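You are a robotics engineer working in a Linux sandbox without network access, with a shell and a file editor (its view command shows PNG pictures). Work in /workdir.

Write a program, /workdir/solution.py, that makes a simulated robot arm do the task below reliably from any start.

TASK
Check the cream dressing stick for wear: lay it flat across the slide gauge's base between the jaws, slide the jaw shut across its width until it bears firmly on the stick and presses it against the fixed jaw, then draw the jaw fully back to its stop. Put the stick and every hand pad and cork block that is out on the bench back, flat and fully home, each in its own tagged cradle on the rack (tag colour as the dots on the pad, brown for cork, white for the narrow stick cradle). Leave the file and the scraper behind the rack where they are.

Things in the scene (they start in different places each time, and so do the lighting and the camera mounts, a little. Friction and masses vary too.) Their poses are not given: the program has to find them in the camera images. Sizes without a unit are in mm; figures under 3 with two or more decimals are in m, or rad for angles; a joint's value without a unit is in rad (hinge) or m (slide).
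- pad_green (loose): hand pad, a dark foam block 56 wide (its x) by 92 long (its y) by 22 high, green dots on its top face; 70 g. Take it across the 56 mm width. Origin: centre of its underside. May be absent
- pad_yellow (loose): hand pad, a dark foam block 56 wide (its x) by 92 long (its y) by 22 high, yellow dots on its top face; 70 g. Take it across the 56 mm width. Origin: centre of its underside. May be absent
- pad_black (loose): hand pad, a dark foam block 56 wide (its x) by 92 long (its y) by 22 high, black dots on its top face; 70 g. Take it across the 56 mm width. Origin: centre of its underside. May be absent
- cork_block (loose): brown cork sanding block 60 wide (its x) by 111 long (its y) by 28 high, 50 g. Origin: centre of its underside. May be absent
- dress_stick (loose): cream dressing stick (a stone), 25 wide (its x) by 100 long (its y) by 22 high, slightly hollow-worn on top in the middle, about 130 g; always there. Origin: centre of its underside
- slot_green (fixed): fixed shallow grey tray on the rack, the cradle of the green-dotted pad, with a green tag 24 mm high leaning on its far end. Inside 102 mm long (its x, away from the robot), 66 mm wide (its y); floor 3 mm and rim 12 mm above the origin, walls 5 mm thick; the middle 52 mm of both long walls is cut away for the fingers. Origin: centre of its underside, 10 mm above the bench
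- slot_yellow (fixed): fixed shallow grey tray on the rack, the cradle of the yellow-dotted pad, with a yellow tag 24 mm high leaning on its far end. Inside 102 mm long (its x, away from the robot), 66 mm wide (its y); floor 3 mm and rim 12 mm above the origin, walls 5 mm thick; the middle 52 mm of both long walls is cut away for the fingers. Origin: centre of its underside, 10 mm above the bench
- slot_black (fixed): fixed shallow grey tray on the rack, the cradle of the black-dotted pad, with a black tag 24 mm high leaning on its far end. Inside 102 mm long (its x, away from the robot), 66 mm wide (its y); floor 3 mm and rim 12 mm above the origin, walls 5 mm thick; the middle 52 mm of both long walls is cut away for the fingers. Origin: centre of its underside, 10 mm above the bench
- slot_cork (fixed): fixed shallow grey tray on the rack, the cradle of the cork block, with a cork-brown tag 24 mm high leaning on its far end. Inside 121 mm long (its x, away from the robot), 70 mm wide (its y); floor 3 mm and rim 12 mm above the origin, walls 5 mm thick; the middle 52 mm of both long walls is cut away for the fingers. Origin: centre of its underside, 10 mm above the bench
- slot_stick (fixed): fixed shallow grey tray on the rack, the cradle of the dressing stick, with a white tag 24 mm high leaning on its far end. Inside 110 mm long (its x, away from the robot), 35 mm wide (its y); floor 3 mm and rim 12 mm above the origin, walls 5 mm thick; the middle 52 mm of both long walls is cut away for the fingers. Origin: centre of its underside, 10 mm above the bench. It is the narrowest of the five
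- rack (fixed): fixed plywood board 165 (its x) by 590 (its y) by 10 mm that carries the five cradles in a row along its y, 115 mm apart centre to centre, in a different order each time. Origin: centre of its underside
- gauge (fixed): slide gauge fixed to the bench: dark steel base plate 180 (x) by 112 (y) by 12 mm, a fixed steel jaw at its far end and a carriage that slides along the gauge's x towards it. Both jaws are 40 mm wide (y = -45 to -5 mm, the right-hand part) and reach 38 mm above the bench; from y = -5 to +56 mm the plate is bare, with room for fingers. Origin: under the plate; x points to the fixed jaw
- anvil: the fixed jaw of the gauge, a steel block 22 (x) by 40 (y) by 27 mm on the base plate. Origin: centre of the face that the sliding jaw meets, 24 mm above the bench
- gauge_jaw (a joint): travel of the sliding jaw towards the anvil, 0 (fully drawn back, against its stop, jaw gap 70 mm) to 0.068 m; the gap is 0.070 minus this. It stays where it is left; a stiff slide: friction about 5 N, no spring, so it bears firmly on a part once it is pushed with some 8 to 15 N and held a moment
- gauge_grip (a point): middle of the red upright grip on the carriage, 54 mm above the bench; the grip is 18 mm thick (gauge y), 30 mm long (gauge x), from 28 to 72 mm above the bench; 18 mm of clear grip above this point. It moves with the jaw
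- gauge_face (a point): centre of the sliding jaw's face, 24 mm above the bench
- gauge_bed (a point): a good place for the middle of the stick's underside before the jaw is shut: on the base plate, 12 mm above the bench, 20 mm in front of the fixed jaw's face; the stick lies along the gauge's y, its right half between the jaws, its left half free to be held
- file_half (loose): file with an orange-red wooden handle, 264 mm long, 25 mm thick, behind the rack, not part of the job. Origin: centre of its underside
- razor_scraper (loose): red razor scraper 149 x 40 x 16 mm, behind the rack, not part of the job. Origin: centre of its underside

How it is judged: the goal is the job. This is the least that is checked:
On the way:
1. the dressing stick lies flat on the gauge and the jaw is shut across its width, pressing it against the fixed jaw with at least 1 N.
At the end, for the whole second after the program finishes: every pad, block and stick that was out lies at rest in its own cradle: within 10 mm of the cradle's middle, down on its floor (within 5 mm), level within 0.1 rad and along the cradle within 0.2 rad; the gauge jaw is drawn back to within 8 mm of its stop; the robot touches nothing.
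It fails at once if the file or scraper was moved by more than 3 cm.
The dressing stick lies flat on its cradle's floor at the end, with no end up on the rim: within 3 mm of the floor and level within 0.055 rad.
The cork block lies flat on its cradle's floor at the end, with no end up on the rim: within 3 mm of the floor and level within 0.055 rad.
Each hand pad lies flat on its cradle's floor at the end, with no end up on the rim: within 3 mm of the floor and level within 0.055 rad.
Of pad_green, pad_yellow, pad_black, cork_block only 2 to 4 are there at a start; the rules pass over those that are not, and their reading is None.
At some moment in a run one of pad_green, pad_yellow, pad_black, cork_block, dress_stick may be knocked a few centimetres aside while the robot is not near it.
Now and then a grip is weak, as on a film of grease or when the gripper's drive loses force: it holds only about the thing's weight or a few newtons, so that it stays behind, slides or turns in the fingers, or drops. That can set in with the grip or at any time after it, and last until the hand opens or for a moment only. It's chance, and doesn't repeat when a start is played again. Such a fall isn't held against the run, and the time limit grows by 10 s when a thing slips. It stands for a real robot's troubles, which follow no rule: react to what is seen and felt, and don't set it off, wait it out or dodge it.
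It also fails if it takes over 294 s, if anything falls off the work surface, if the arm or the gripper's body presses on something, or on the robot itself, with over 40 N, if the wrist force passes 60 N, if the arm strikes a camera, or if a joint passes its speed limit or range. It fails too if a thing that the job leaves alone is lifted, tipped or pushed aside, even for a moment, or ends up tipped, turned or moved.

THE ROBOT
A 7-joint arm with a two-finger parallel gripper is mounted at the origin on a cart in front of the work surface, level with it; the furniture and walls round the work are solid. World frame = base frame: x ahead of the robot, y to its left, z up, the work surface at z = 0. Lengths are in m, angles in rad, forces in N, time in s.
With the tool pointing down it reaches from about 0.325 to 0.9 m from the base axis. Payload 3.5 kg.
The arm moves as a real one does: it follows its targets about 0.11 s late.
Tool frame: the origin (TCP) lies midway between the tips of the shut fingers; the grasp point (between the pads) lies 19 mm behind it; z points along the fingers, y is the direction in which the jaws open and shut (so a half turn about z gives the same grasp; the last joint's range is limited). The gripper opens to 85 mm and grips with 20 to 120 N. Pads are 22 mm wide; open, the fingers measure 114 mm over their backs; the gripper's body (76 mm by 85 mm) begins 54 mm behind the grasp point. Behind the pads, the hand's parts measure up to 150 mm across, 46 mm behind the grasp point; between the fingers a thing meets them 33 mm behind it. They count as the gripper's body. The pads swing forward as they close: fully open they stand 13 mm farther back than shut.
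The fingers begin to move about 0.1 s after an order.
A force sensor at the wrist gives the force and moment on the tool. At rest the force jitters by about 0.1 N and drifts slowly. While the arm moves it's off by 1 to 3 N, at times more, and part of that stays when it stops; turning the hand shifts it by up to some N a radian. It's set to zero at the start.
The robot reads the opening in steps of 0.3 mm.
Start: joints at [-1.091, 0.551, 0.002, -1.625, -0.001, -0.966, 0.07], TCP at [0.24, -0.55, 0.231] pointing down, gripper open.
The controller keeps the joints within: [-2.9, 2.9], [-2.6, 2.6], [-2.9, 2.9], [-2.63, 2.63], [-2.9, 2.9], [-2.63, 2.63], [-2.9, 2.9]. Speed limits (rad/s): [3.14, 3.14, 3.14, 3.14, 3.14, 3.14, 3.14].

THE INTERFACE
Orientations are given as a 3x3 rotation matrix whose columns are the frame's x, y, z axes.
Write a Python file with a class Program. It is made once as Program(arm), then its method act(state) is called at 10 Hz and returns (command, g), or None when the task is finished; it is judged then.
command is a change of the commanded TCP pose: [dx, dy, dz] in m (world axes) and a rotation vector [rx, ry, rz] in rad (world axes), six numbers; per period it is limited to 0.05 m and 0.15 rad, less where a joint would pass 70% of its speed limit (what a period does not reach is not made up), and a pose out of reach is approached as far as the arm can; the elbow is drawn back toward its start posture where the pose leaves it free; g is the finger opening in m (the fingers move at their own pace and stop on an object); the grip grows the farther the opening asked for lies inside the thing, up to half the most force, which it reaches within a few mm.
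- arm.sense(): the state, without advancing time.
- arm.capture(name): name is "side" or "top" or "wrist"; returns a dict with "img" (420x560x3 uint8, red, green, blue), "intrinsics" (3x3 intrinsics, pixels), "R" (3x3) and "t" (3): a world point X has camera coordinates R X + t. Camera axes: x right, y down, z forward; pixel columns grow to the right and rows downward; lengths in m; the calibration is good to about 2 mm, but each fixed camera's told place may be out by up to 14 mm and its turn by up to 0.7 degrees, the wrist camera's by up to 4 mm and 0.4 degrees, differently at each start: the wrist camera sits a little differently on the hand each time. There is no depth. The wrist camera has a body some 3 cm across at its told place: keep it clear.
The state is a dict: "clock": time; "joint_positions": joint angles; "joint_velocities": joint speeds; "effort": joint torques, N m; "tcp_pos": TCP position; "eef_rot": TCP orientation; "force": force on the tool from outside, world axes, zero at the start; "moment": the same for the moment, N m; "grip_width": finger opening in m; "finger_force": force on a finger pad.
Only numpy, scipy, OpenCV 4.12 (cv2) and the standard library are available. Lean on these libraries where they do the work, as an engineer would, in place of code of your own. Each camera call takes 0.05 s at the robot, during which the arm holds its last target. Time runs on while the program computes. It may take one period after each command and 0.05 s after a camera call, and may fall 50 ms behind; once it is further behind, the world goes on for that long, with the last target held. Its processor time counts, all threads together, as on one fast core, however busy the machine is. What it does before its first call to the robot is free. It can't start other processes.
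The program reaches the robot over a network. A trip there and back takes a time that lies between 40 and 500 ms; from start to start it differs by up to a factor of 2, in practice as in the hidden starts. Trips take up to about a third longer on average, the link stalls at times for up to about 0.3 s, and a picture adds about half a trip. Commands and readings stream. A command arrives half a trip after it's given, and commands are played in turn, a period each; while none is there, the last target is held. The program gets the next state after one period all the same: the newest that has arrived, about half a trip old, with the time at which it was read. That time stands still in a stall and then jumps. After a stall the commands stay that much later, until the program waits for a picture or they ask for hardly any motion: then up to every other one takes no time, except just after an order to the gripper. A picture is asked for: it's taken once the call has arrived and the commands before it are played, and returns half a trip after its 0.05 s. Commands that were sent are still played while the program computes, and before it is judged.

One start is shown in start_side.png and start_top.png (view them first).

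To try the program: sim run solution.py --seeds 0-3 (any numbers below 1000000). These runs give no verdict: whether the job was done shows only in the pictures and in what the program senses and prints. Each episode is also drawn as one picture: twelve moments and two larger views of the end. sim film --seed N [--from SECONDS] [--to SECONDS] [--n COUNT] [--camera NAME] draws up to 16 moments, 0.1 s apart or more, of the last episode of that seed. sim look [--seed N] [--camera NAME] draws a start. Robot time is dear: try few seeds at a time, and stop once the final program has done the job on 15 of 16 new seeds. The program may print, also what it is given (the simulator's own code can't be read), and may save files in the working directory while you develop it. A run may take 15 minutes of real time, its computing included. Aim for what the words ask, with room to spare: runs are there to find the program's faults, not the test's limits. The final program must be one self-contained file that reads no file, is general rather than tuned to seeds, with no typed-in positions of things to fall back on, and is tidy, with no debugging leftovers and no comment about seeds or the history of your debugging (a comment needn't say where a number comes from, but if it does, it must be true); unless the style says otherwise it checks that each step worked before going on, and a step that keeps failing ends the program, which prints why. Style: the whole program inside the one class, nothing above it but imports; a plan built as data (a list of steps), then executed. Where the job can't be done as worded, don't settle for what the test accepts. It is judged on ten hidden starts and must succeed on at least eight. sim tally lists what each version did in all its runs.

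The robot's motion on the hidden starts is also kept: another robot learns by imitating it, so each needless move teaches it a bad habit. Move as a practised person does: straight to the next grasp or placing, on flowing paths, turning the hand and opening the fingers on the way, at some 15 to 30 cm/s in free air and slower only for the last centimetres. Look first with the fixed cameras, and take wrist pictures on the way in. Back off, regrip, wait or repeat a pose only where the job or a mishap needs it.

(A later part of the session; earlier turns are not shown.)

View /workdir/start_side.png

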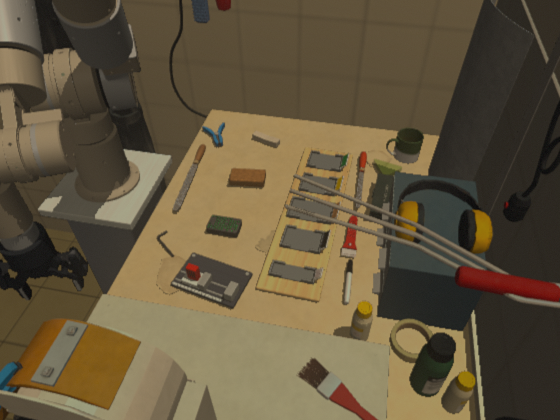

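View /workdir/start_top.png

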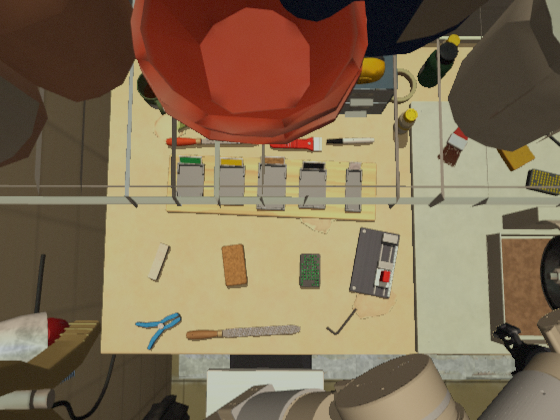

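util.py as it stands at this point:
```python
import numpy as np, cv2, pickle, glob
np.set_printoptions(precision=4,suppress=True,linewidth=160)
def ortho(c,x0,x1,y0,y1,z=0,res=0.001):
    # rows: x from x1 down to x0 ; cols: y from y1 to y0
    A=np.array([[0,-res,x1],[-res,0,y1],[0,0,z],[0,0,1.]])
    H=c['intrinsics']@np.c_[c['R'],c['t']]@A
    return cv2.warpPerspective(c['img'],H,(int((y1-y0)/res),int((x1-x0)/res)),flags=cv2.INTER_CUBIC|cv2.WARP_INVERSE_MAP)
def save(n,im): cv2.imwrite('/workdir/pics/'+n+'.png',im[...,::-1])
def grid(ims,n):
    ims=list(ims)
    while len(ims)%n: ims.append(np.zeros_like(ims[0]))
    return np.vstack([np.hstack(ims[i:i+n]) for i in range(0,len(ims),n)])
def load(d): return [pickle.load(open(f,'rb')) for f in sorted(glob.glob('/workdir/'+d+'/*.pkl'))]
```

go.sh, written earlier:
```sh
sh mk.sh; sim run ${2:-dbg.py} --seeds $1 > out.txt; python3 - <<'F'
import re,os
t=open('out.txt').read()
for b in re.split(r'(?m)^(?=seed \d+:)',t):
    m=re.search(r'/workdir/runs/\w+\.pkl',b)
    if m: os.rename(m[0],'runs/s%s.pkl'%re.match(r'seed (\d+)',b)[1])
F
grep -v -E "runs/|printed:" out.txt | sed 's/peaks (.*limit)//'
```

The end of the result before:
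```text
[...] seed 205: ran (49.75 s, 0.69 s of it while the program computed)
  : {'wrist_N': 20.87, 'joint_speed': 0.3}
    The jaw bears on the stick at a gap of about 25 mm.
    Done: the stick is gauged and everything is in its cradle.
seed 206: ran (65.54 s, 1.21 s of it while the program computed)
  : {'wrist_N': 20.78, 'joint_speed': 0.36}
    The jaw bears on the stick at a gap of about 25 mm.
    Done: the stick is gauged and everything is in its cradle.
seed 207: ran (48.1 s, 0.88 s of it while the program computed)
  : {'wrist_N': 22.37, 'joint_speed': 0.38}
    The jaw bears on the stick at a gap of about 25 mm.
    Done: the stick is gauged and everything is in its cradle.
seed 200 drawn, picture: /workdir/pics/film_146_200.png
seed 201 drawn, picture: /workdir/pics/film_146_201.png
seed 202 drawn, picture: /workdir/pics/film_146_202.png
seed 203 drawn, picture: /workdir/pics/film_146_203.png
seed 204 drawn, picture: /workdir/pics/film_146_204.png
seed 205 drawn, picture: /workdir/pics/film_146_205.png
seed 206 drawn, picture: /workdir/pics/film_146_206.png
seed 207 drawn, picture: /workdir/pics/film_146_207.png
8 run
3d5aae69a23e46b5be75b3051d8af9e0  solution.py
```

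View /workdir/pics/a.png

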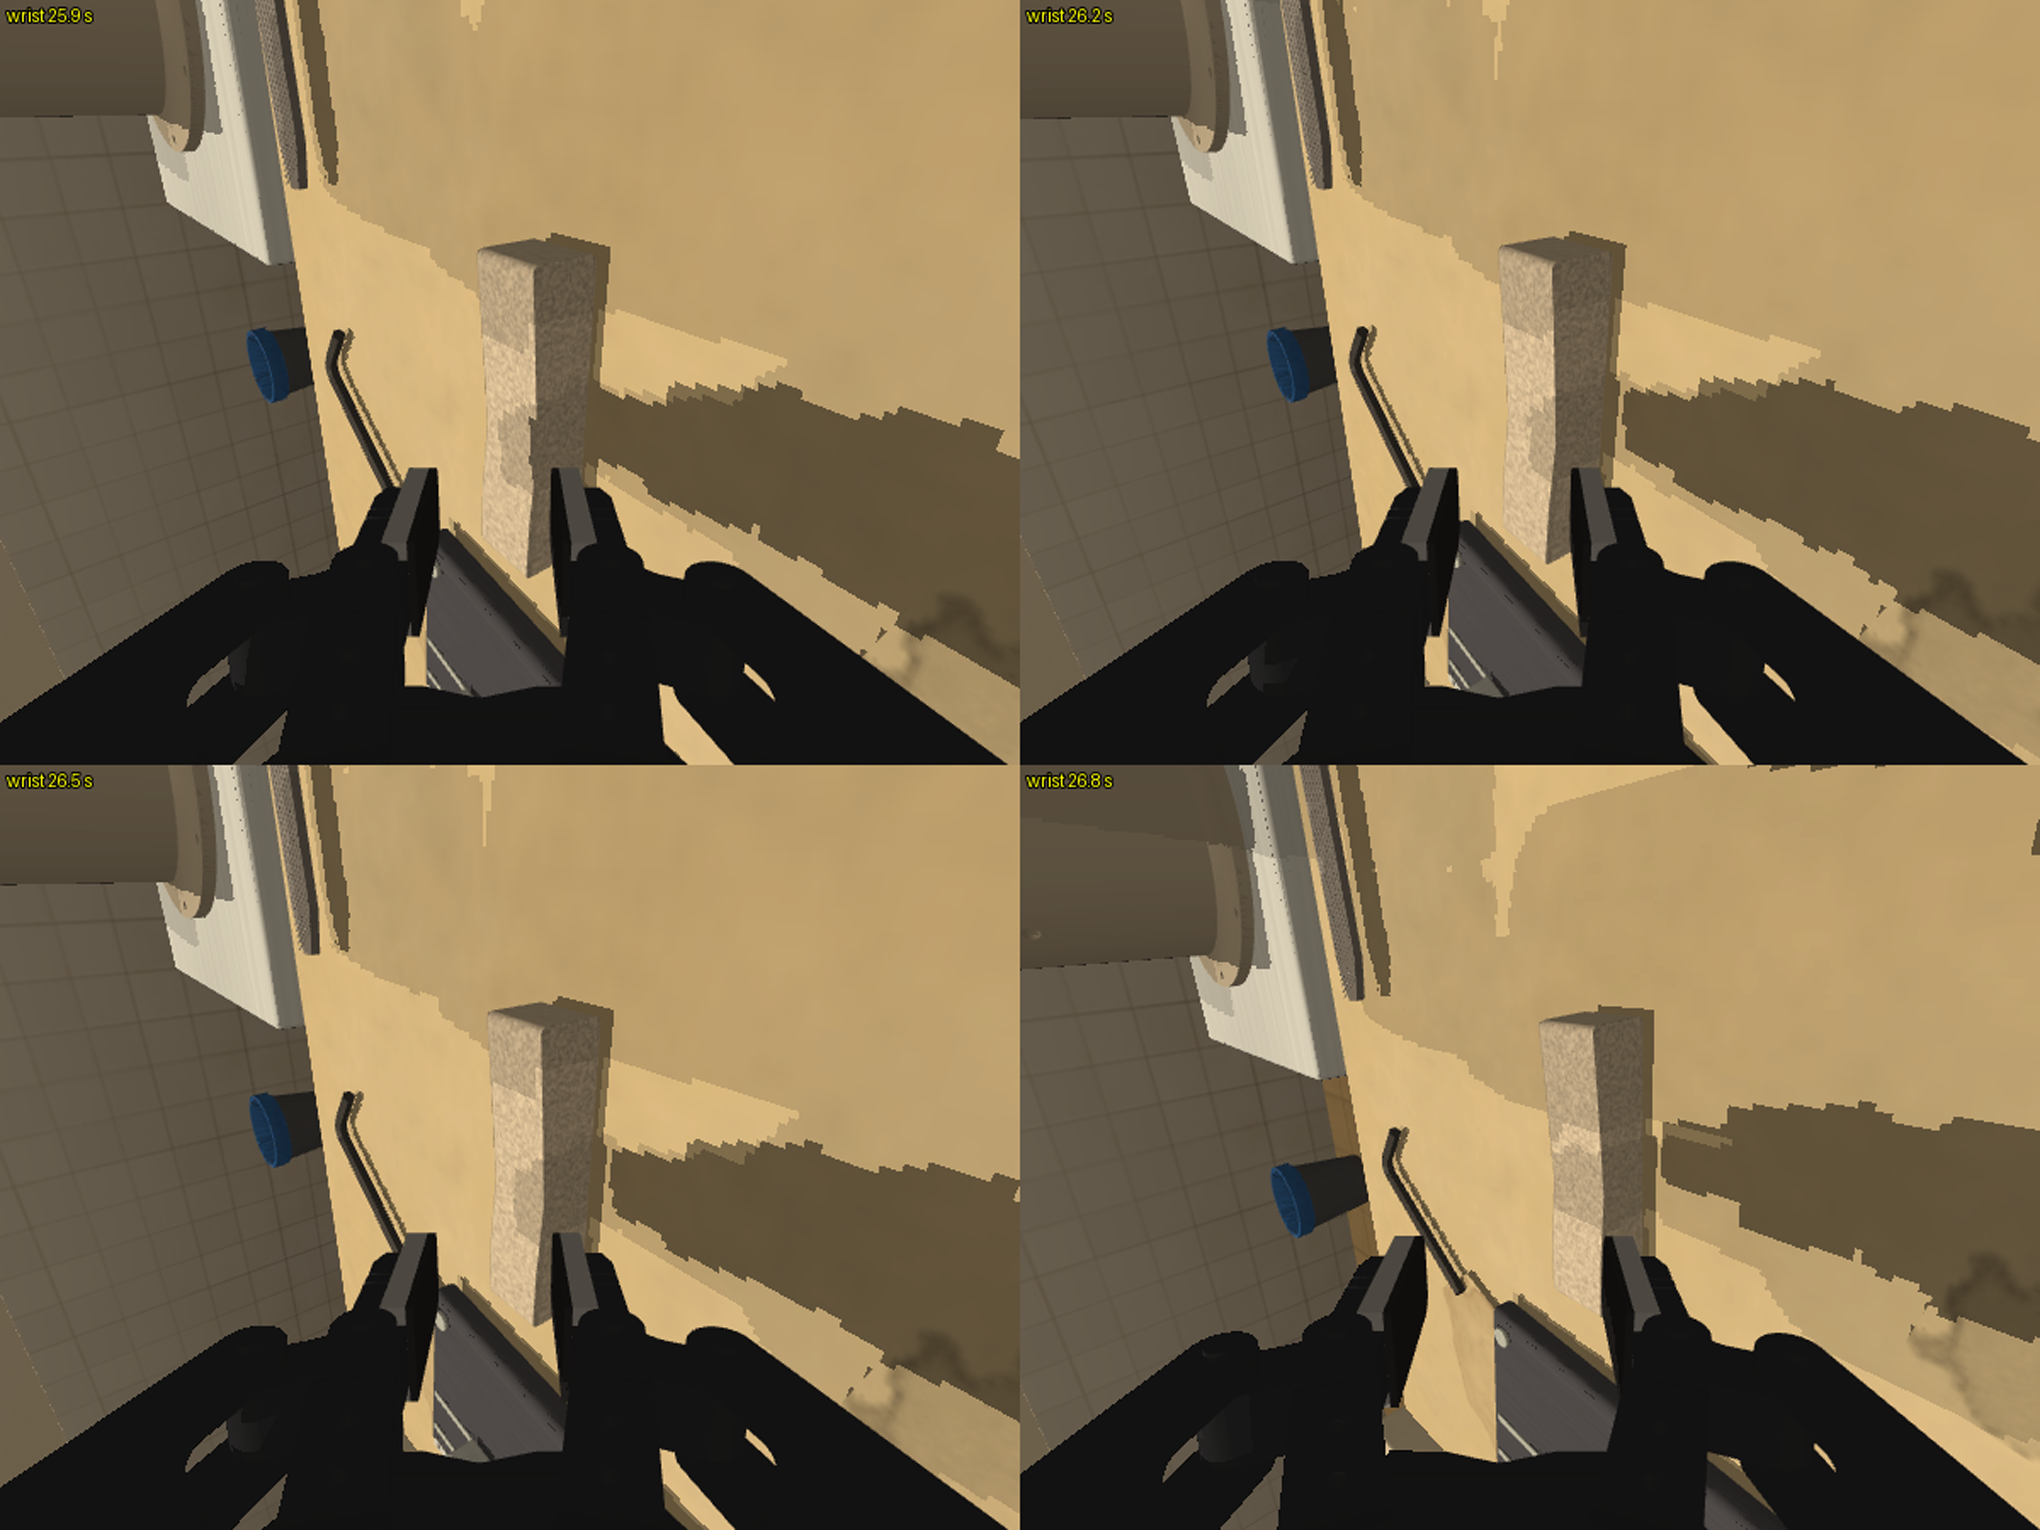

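```bash
cd /workdir && export OMP_NUM_THREADS=1; sh go.sh 208-215 solution.py | grep -v drawn; cp out.txt final3.txt; md5sum solution.py; cat > ends.py <<'E'
from util import *
import re,subprocess
t=open('final2.txt').read()+open('final3.txt').read();W=[];T=[]
for s,e in re.findall(r'seed (\d+): \w+ (?:at )?\(?([\d.]+)',t):
    for cam,L in (('wrist',W),('side',T)):
        o=subprocess.run(f'sim film --seed {s} --from {float(e)-.15:.2f} --n 1 --camera {cam}',shell=True,capture_output=True,text=True).stdout.split()[-1]
        im=cv2.imread(o)[...,::-1];h,w=im.shape[:2]
        im=cv2.resize(im[:h*45//100] if cam=='wrist' else im,(960,324) if cam=='wrist' else (560,420));cv2.putText(im,s,(5,50),0,.8,(255,0,0),2);L.append(im)
print(h,w);save('a',grid(W,2));save('b',grid(T,4))
E
python3 ends.py; sim tally | tail -12
```

View /workdir/pics/a.png

View /workdir/pics/b.png

```text
seed 208: ran (61.49 s, 0.94 s of it while the program computed)
  : {'wrist_N': 16.59, 'joint_speed': 0.35}
    The jaw bears on the stick at a gap of about 25 mm.
    36.2 s, stow green: it slipped from the fingers
    Done: the stick is gauged and everything is in its cradle.
seed 209: ran (80.34 s, 1.71 s of it while the program computed)
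  : {'wrist_N': 17.93, 'joint_speed': 0.36}
    The jaw bears on the stick at a gap of about 25 mm.
    48.5 s, stow black: it slipped from the fingers
    Done: the stick is gauged and everything is in its cradle.
seed 210: ran (48.66 s, 0.87 s of it while the program computed)
  : {'wrist_N': 21.86, 'joint_speed': 0.34}
    The jaw bears on the stick at a gap of about 26 mm.
    Done: the stick is gauged and everything is in its cradle.
seed 211: ran (54.76 s, 0.84 s of it while the program computed)
  : {'wrist_N': 20.44, 'joint_speed': 0.39}
    The jaw bears on the stick at a gap of about 26 mm.
    Done: the stick is gauged and everything is in its cradle.
seed 212: ran (54.46 s, 0.99 s of it while the program computed)
  : {'wrist_N': 21.4, 'joint_speed': 0.37}
    The jaw bears on the stick at a gap of about 26 mm.
    Done: the stick is gauged and everything is in its cradle.
seed 213: ran (66.21 s, 1.52 s of it while the program computed)
  : {'wrist_N': 20.15, 'joint_speed': 0.35}
    The jaw bears on the stick at a gap of about 25 mm.
    35.0 s, stow yellow: it slipped from the fingers
    Done: the stick is gauged and everything is in its cradle.
seed 214: ran (48.49 s, 0.77 s of it while the program computed)
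  : {'wrist_N': 17.91, 'joint_speed': 0.36}
    The jaw bears on the stick at a gap of about 25 mm.
    Done: the stick is gauged and everything is in its cradle.
seed 215: ran (52.82 s, 1.03 s of it while the program computed)
  : {'wrist_N': 20.39, 'joint_speed': 0.37}
    The jaw bears on the stick at a gap of about 25 mm.
    41.6 s, stow green: it slipped from the fingers
    Done: the stick is gauged and everything is in its cradle.
8 run
3d5aae69a23e46b5be75b3051d8af9e0  solution.py
450 1200
version 13, press.py: 2 runs, on seeds 11,13; peak wrist force 18 N, highest fall 10 mm, largest shift of a thing to be left alone 0 mm
version 14, inj.py: 4 runs, on seeds 11,13-15; peak wrist force 23 N, highest fall 43 mm, largest shift of a thing to be left alone 0 mm
version 15, inj.py: 4 runs, on seeds 11,16-18; peak wrist force 61 N, highest fall 35 mm, largest shift of a thing to be left alone 0 mm
version 16, inj.py: 4 runs, on seeds 18-21; peak wrist force 28 N, highest fall 38 mm, largest shift of a thing to be left alone 0 mm
version 17, cap.py: 48 runs, on seeds 22-69; peak wrist force 0 N, highest fall 0 mm, largest shift of a thing to be left alone 0 mm
version 18, dbg.py: 6 runs, on seeds 19-20,35,46,58,69; peak wrist force 34 N, highest fall 0 mm, largest shift of a thing to be left alone 0 mm
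version 19, dbg.py: 8 runs, on seeds 22-29; peak wrist force 22 N, highest fall 0 mm, largest shift of a thing to be left alone 0 mm
version 20, solution.py: 8 runs, on seeds 100-107; peak wrist force 22 N, highest fall 4 mm, largest shift of a thing to be left alone 4 mm
version 21, dbg.py: 1 runs, on seeds 103; peak wrist force 22 N, highest fall 0 mm, largest shift of a thing to be left alone 0 mm
version 22, tip.py: 4 runs, on seeds 10,13,16,22; peak wrist force 27 N, highest fall 7 mm, largest shift of a thing to be left alone 0 mm
version 23, tip.py: 4 runs, on seeds 10,13,16,22; peak wrist force 23 N, highest fall 4 mm, largest shift of a thing to be left alone 0 mm
version 24, solution.py as it stands: 16 runs, on seeds 200-215; peak wrist force 22 N, highest fall 3 mm, largest shift of a thing to be left alone 0 mm
```

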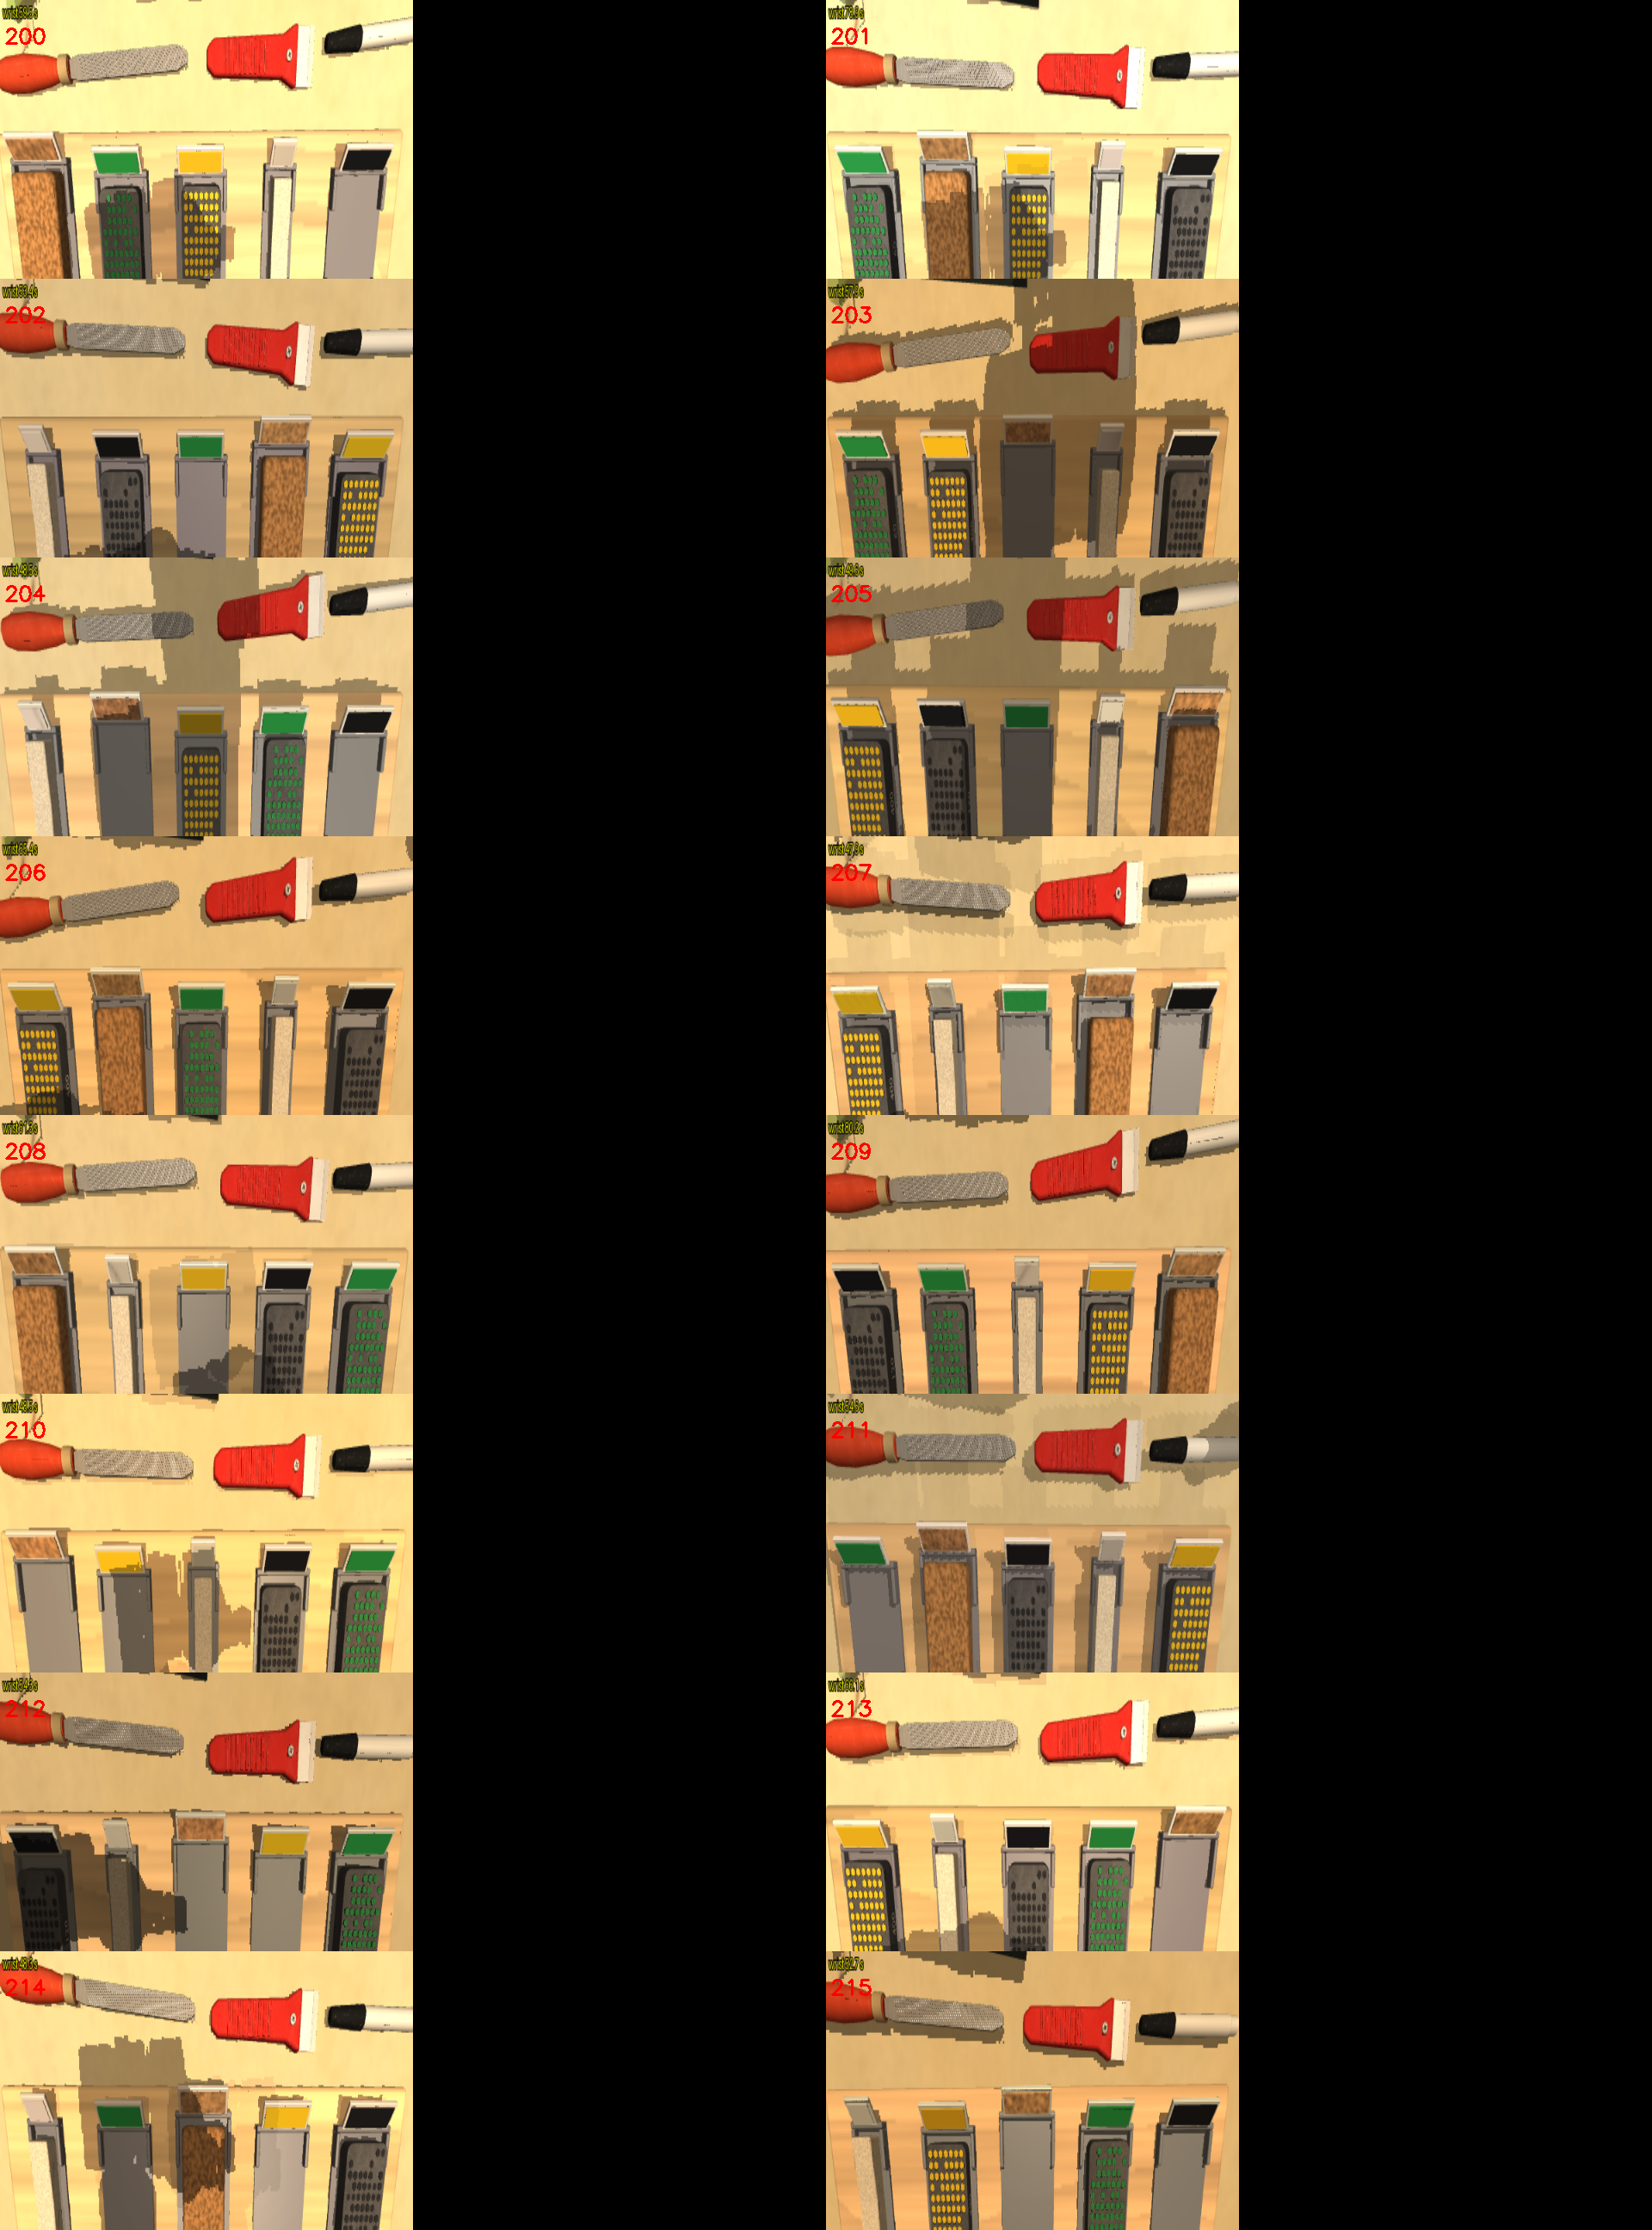

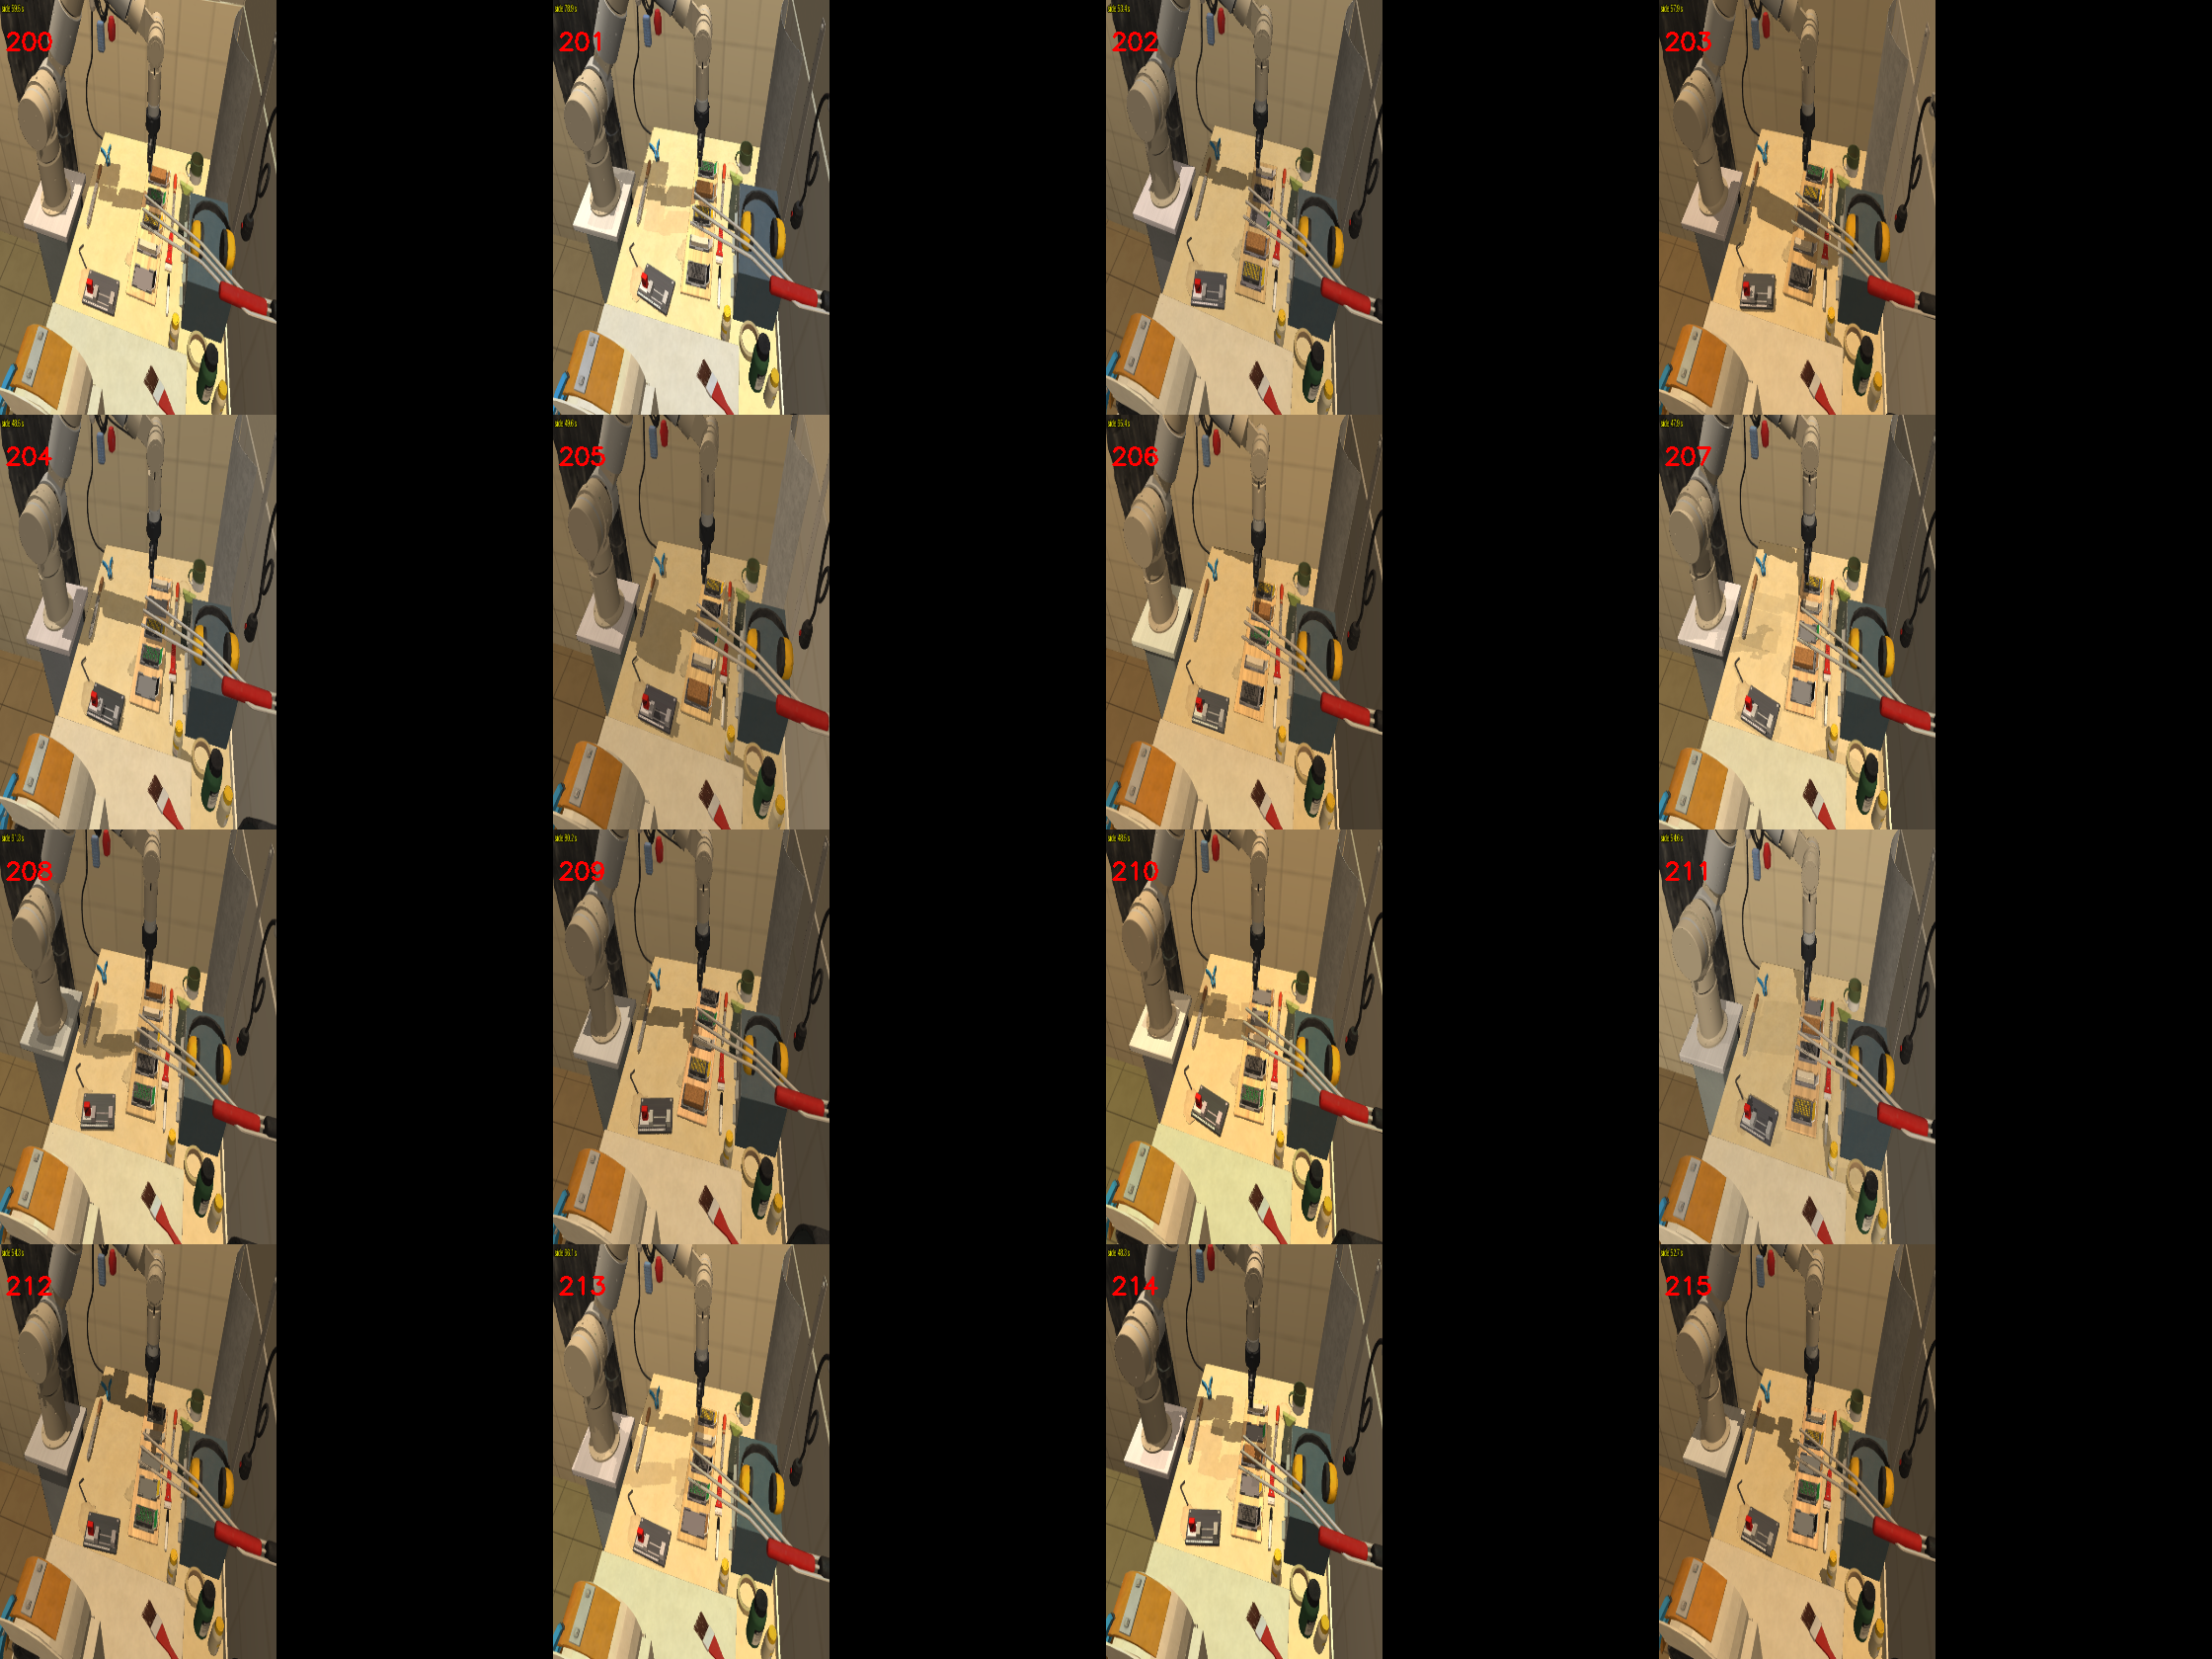

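```bash
cd /workdir && export OMP_NUM_THREADS=1; cat > ends2.py <<'E'
from util import *
import re,subprocess
def fr(s,t,cam):
    o=subprocess.run(f'sim film --seed {s} --from {t:.2f} --to {t+.1:.2f} --n 1 --camera {cam}',shell=True,capture_output=True,text=True).stdout.split()[-1]
    return cv2.imread(o)[:,:600,::-1].copy()
R=lambda t:re.findall(r'seed (\d+): \w+ (?:at )?\(?([\d.]+)',t);W=[];T=[]
for s,e in R(open('final2.txt').read()+open('final3.txt').read()):
    im=cv2.resize(fr(s,float(e)-.15,'wrist')[90:250],None,fx=1.65,fy=1.65,interpolation=2);cv2.putText(im,s,(5,20),0,.7,(255,0,0),2);W.append(im)
save('a',grid(W,2))
for s,e in R(open('final1.txt').read()):
    a,b=fr(s,0,'side'),fr(s,float(e)-.15,'side');im=cv2.resize(np.hstack([x[150:370,320:450] for x in (b,cv2.absdiff(a,b)*np.uint8(1))]),None,fx=2,fy=2);cv2.putText(im,s,(5,20),0,.7,(255,0,0),2);T.append(im)
save('b',grid(T,4))
E
python3 ends2.py; sim tally | grep -v "alone 0 mm"
```

View /workdir/pics/a.png

View /workdir/pics/b.png

```text
versions 1-12: 45 runs
version 20, solution.py: 8 runs, on seeds 100-107; peak wrist force 22 N, highest fall 4 mm, largest shift of a thing to be left alone 4 mm
```

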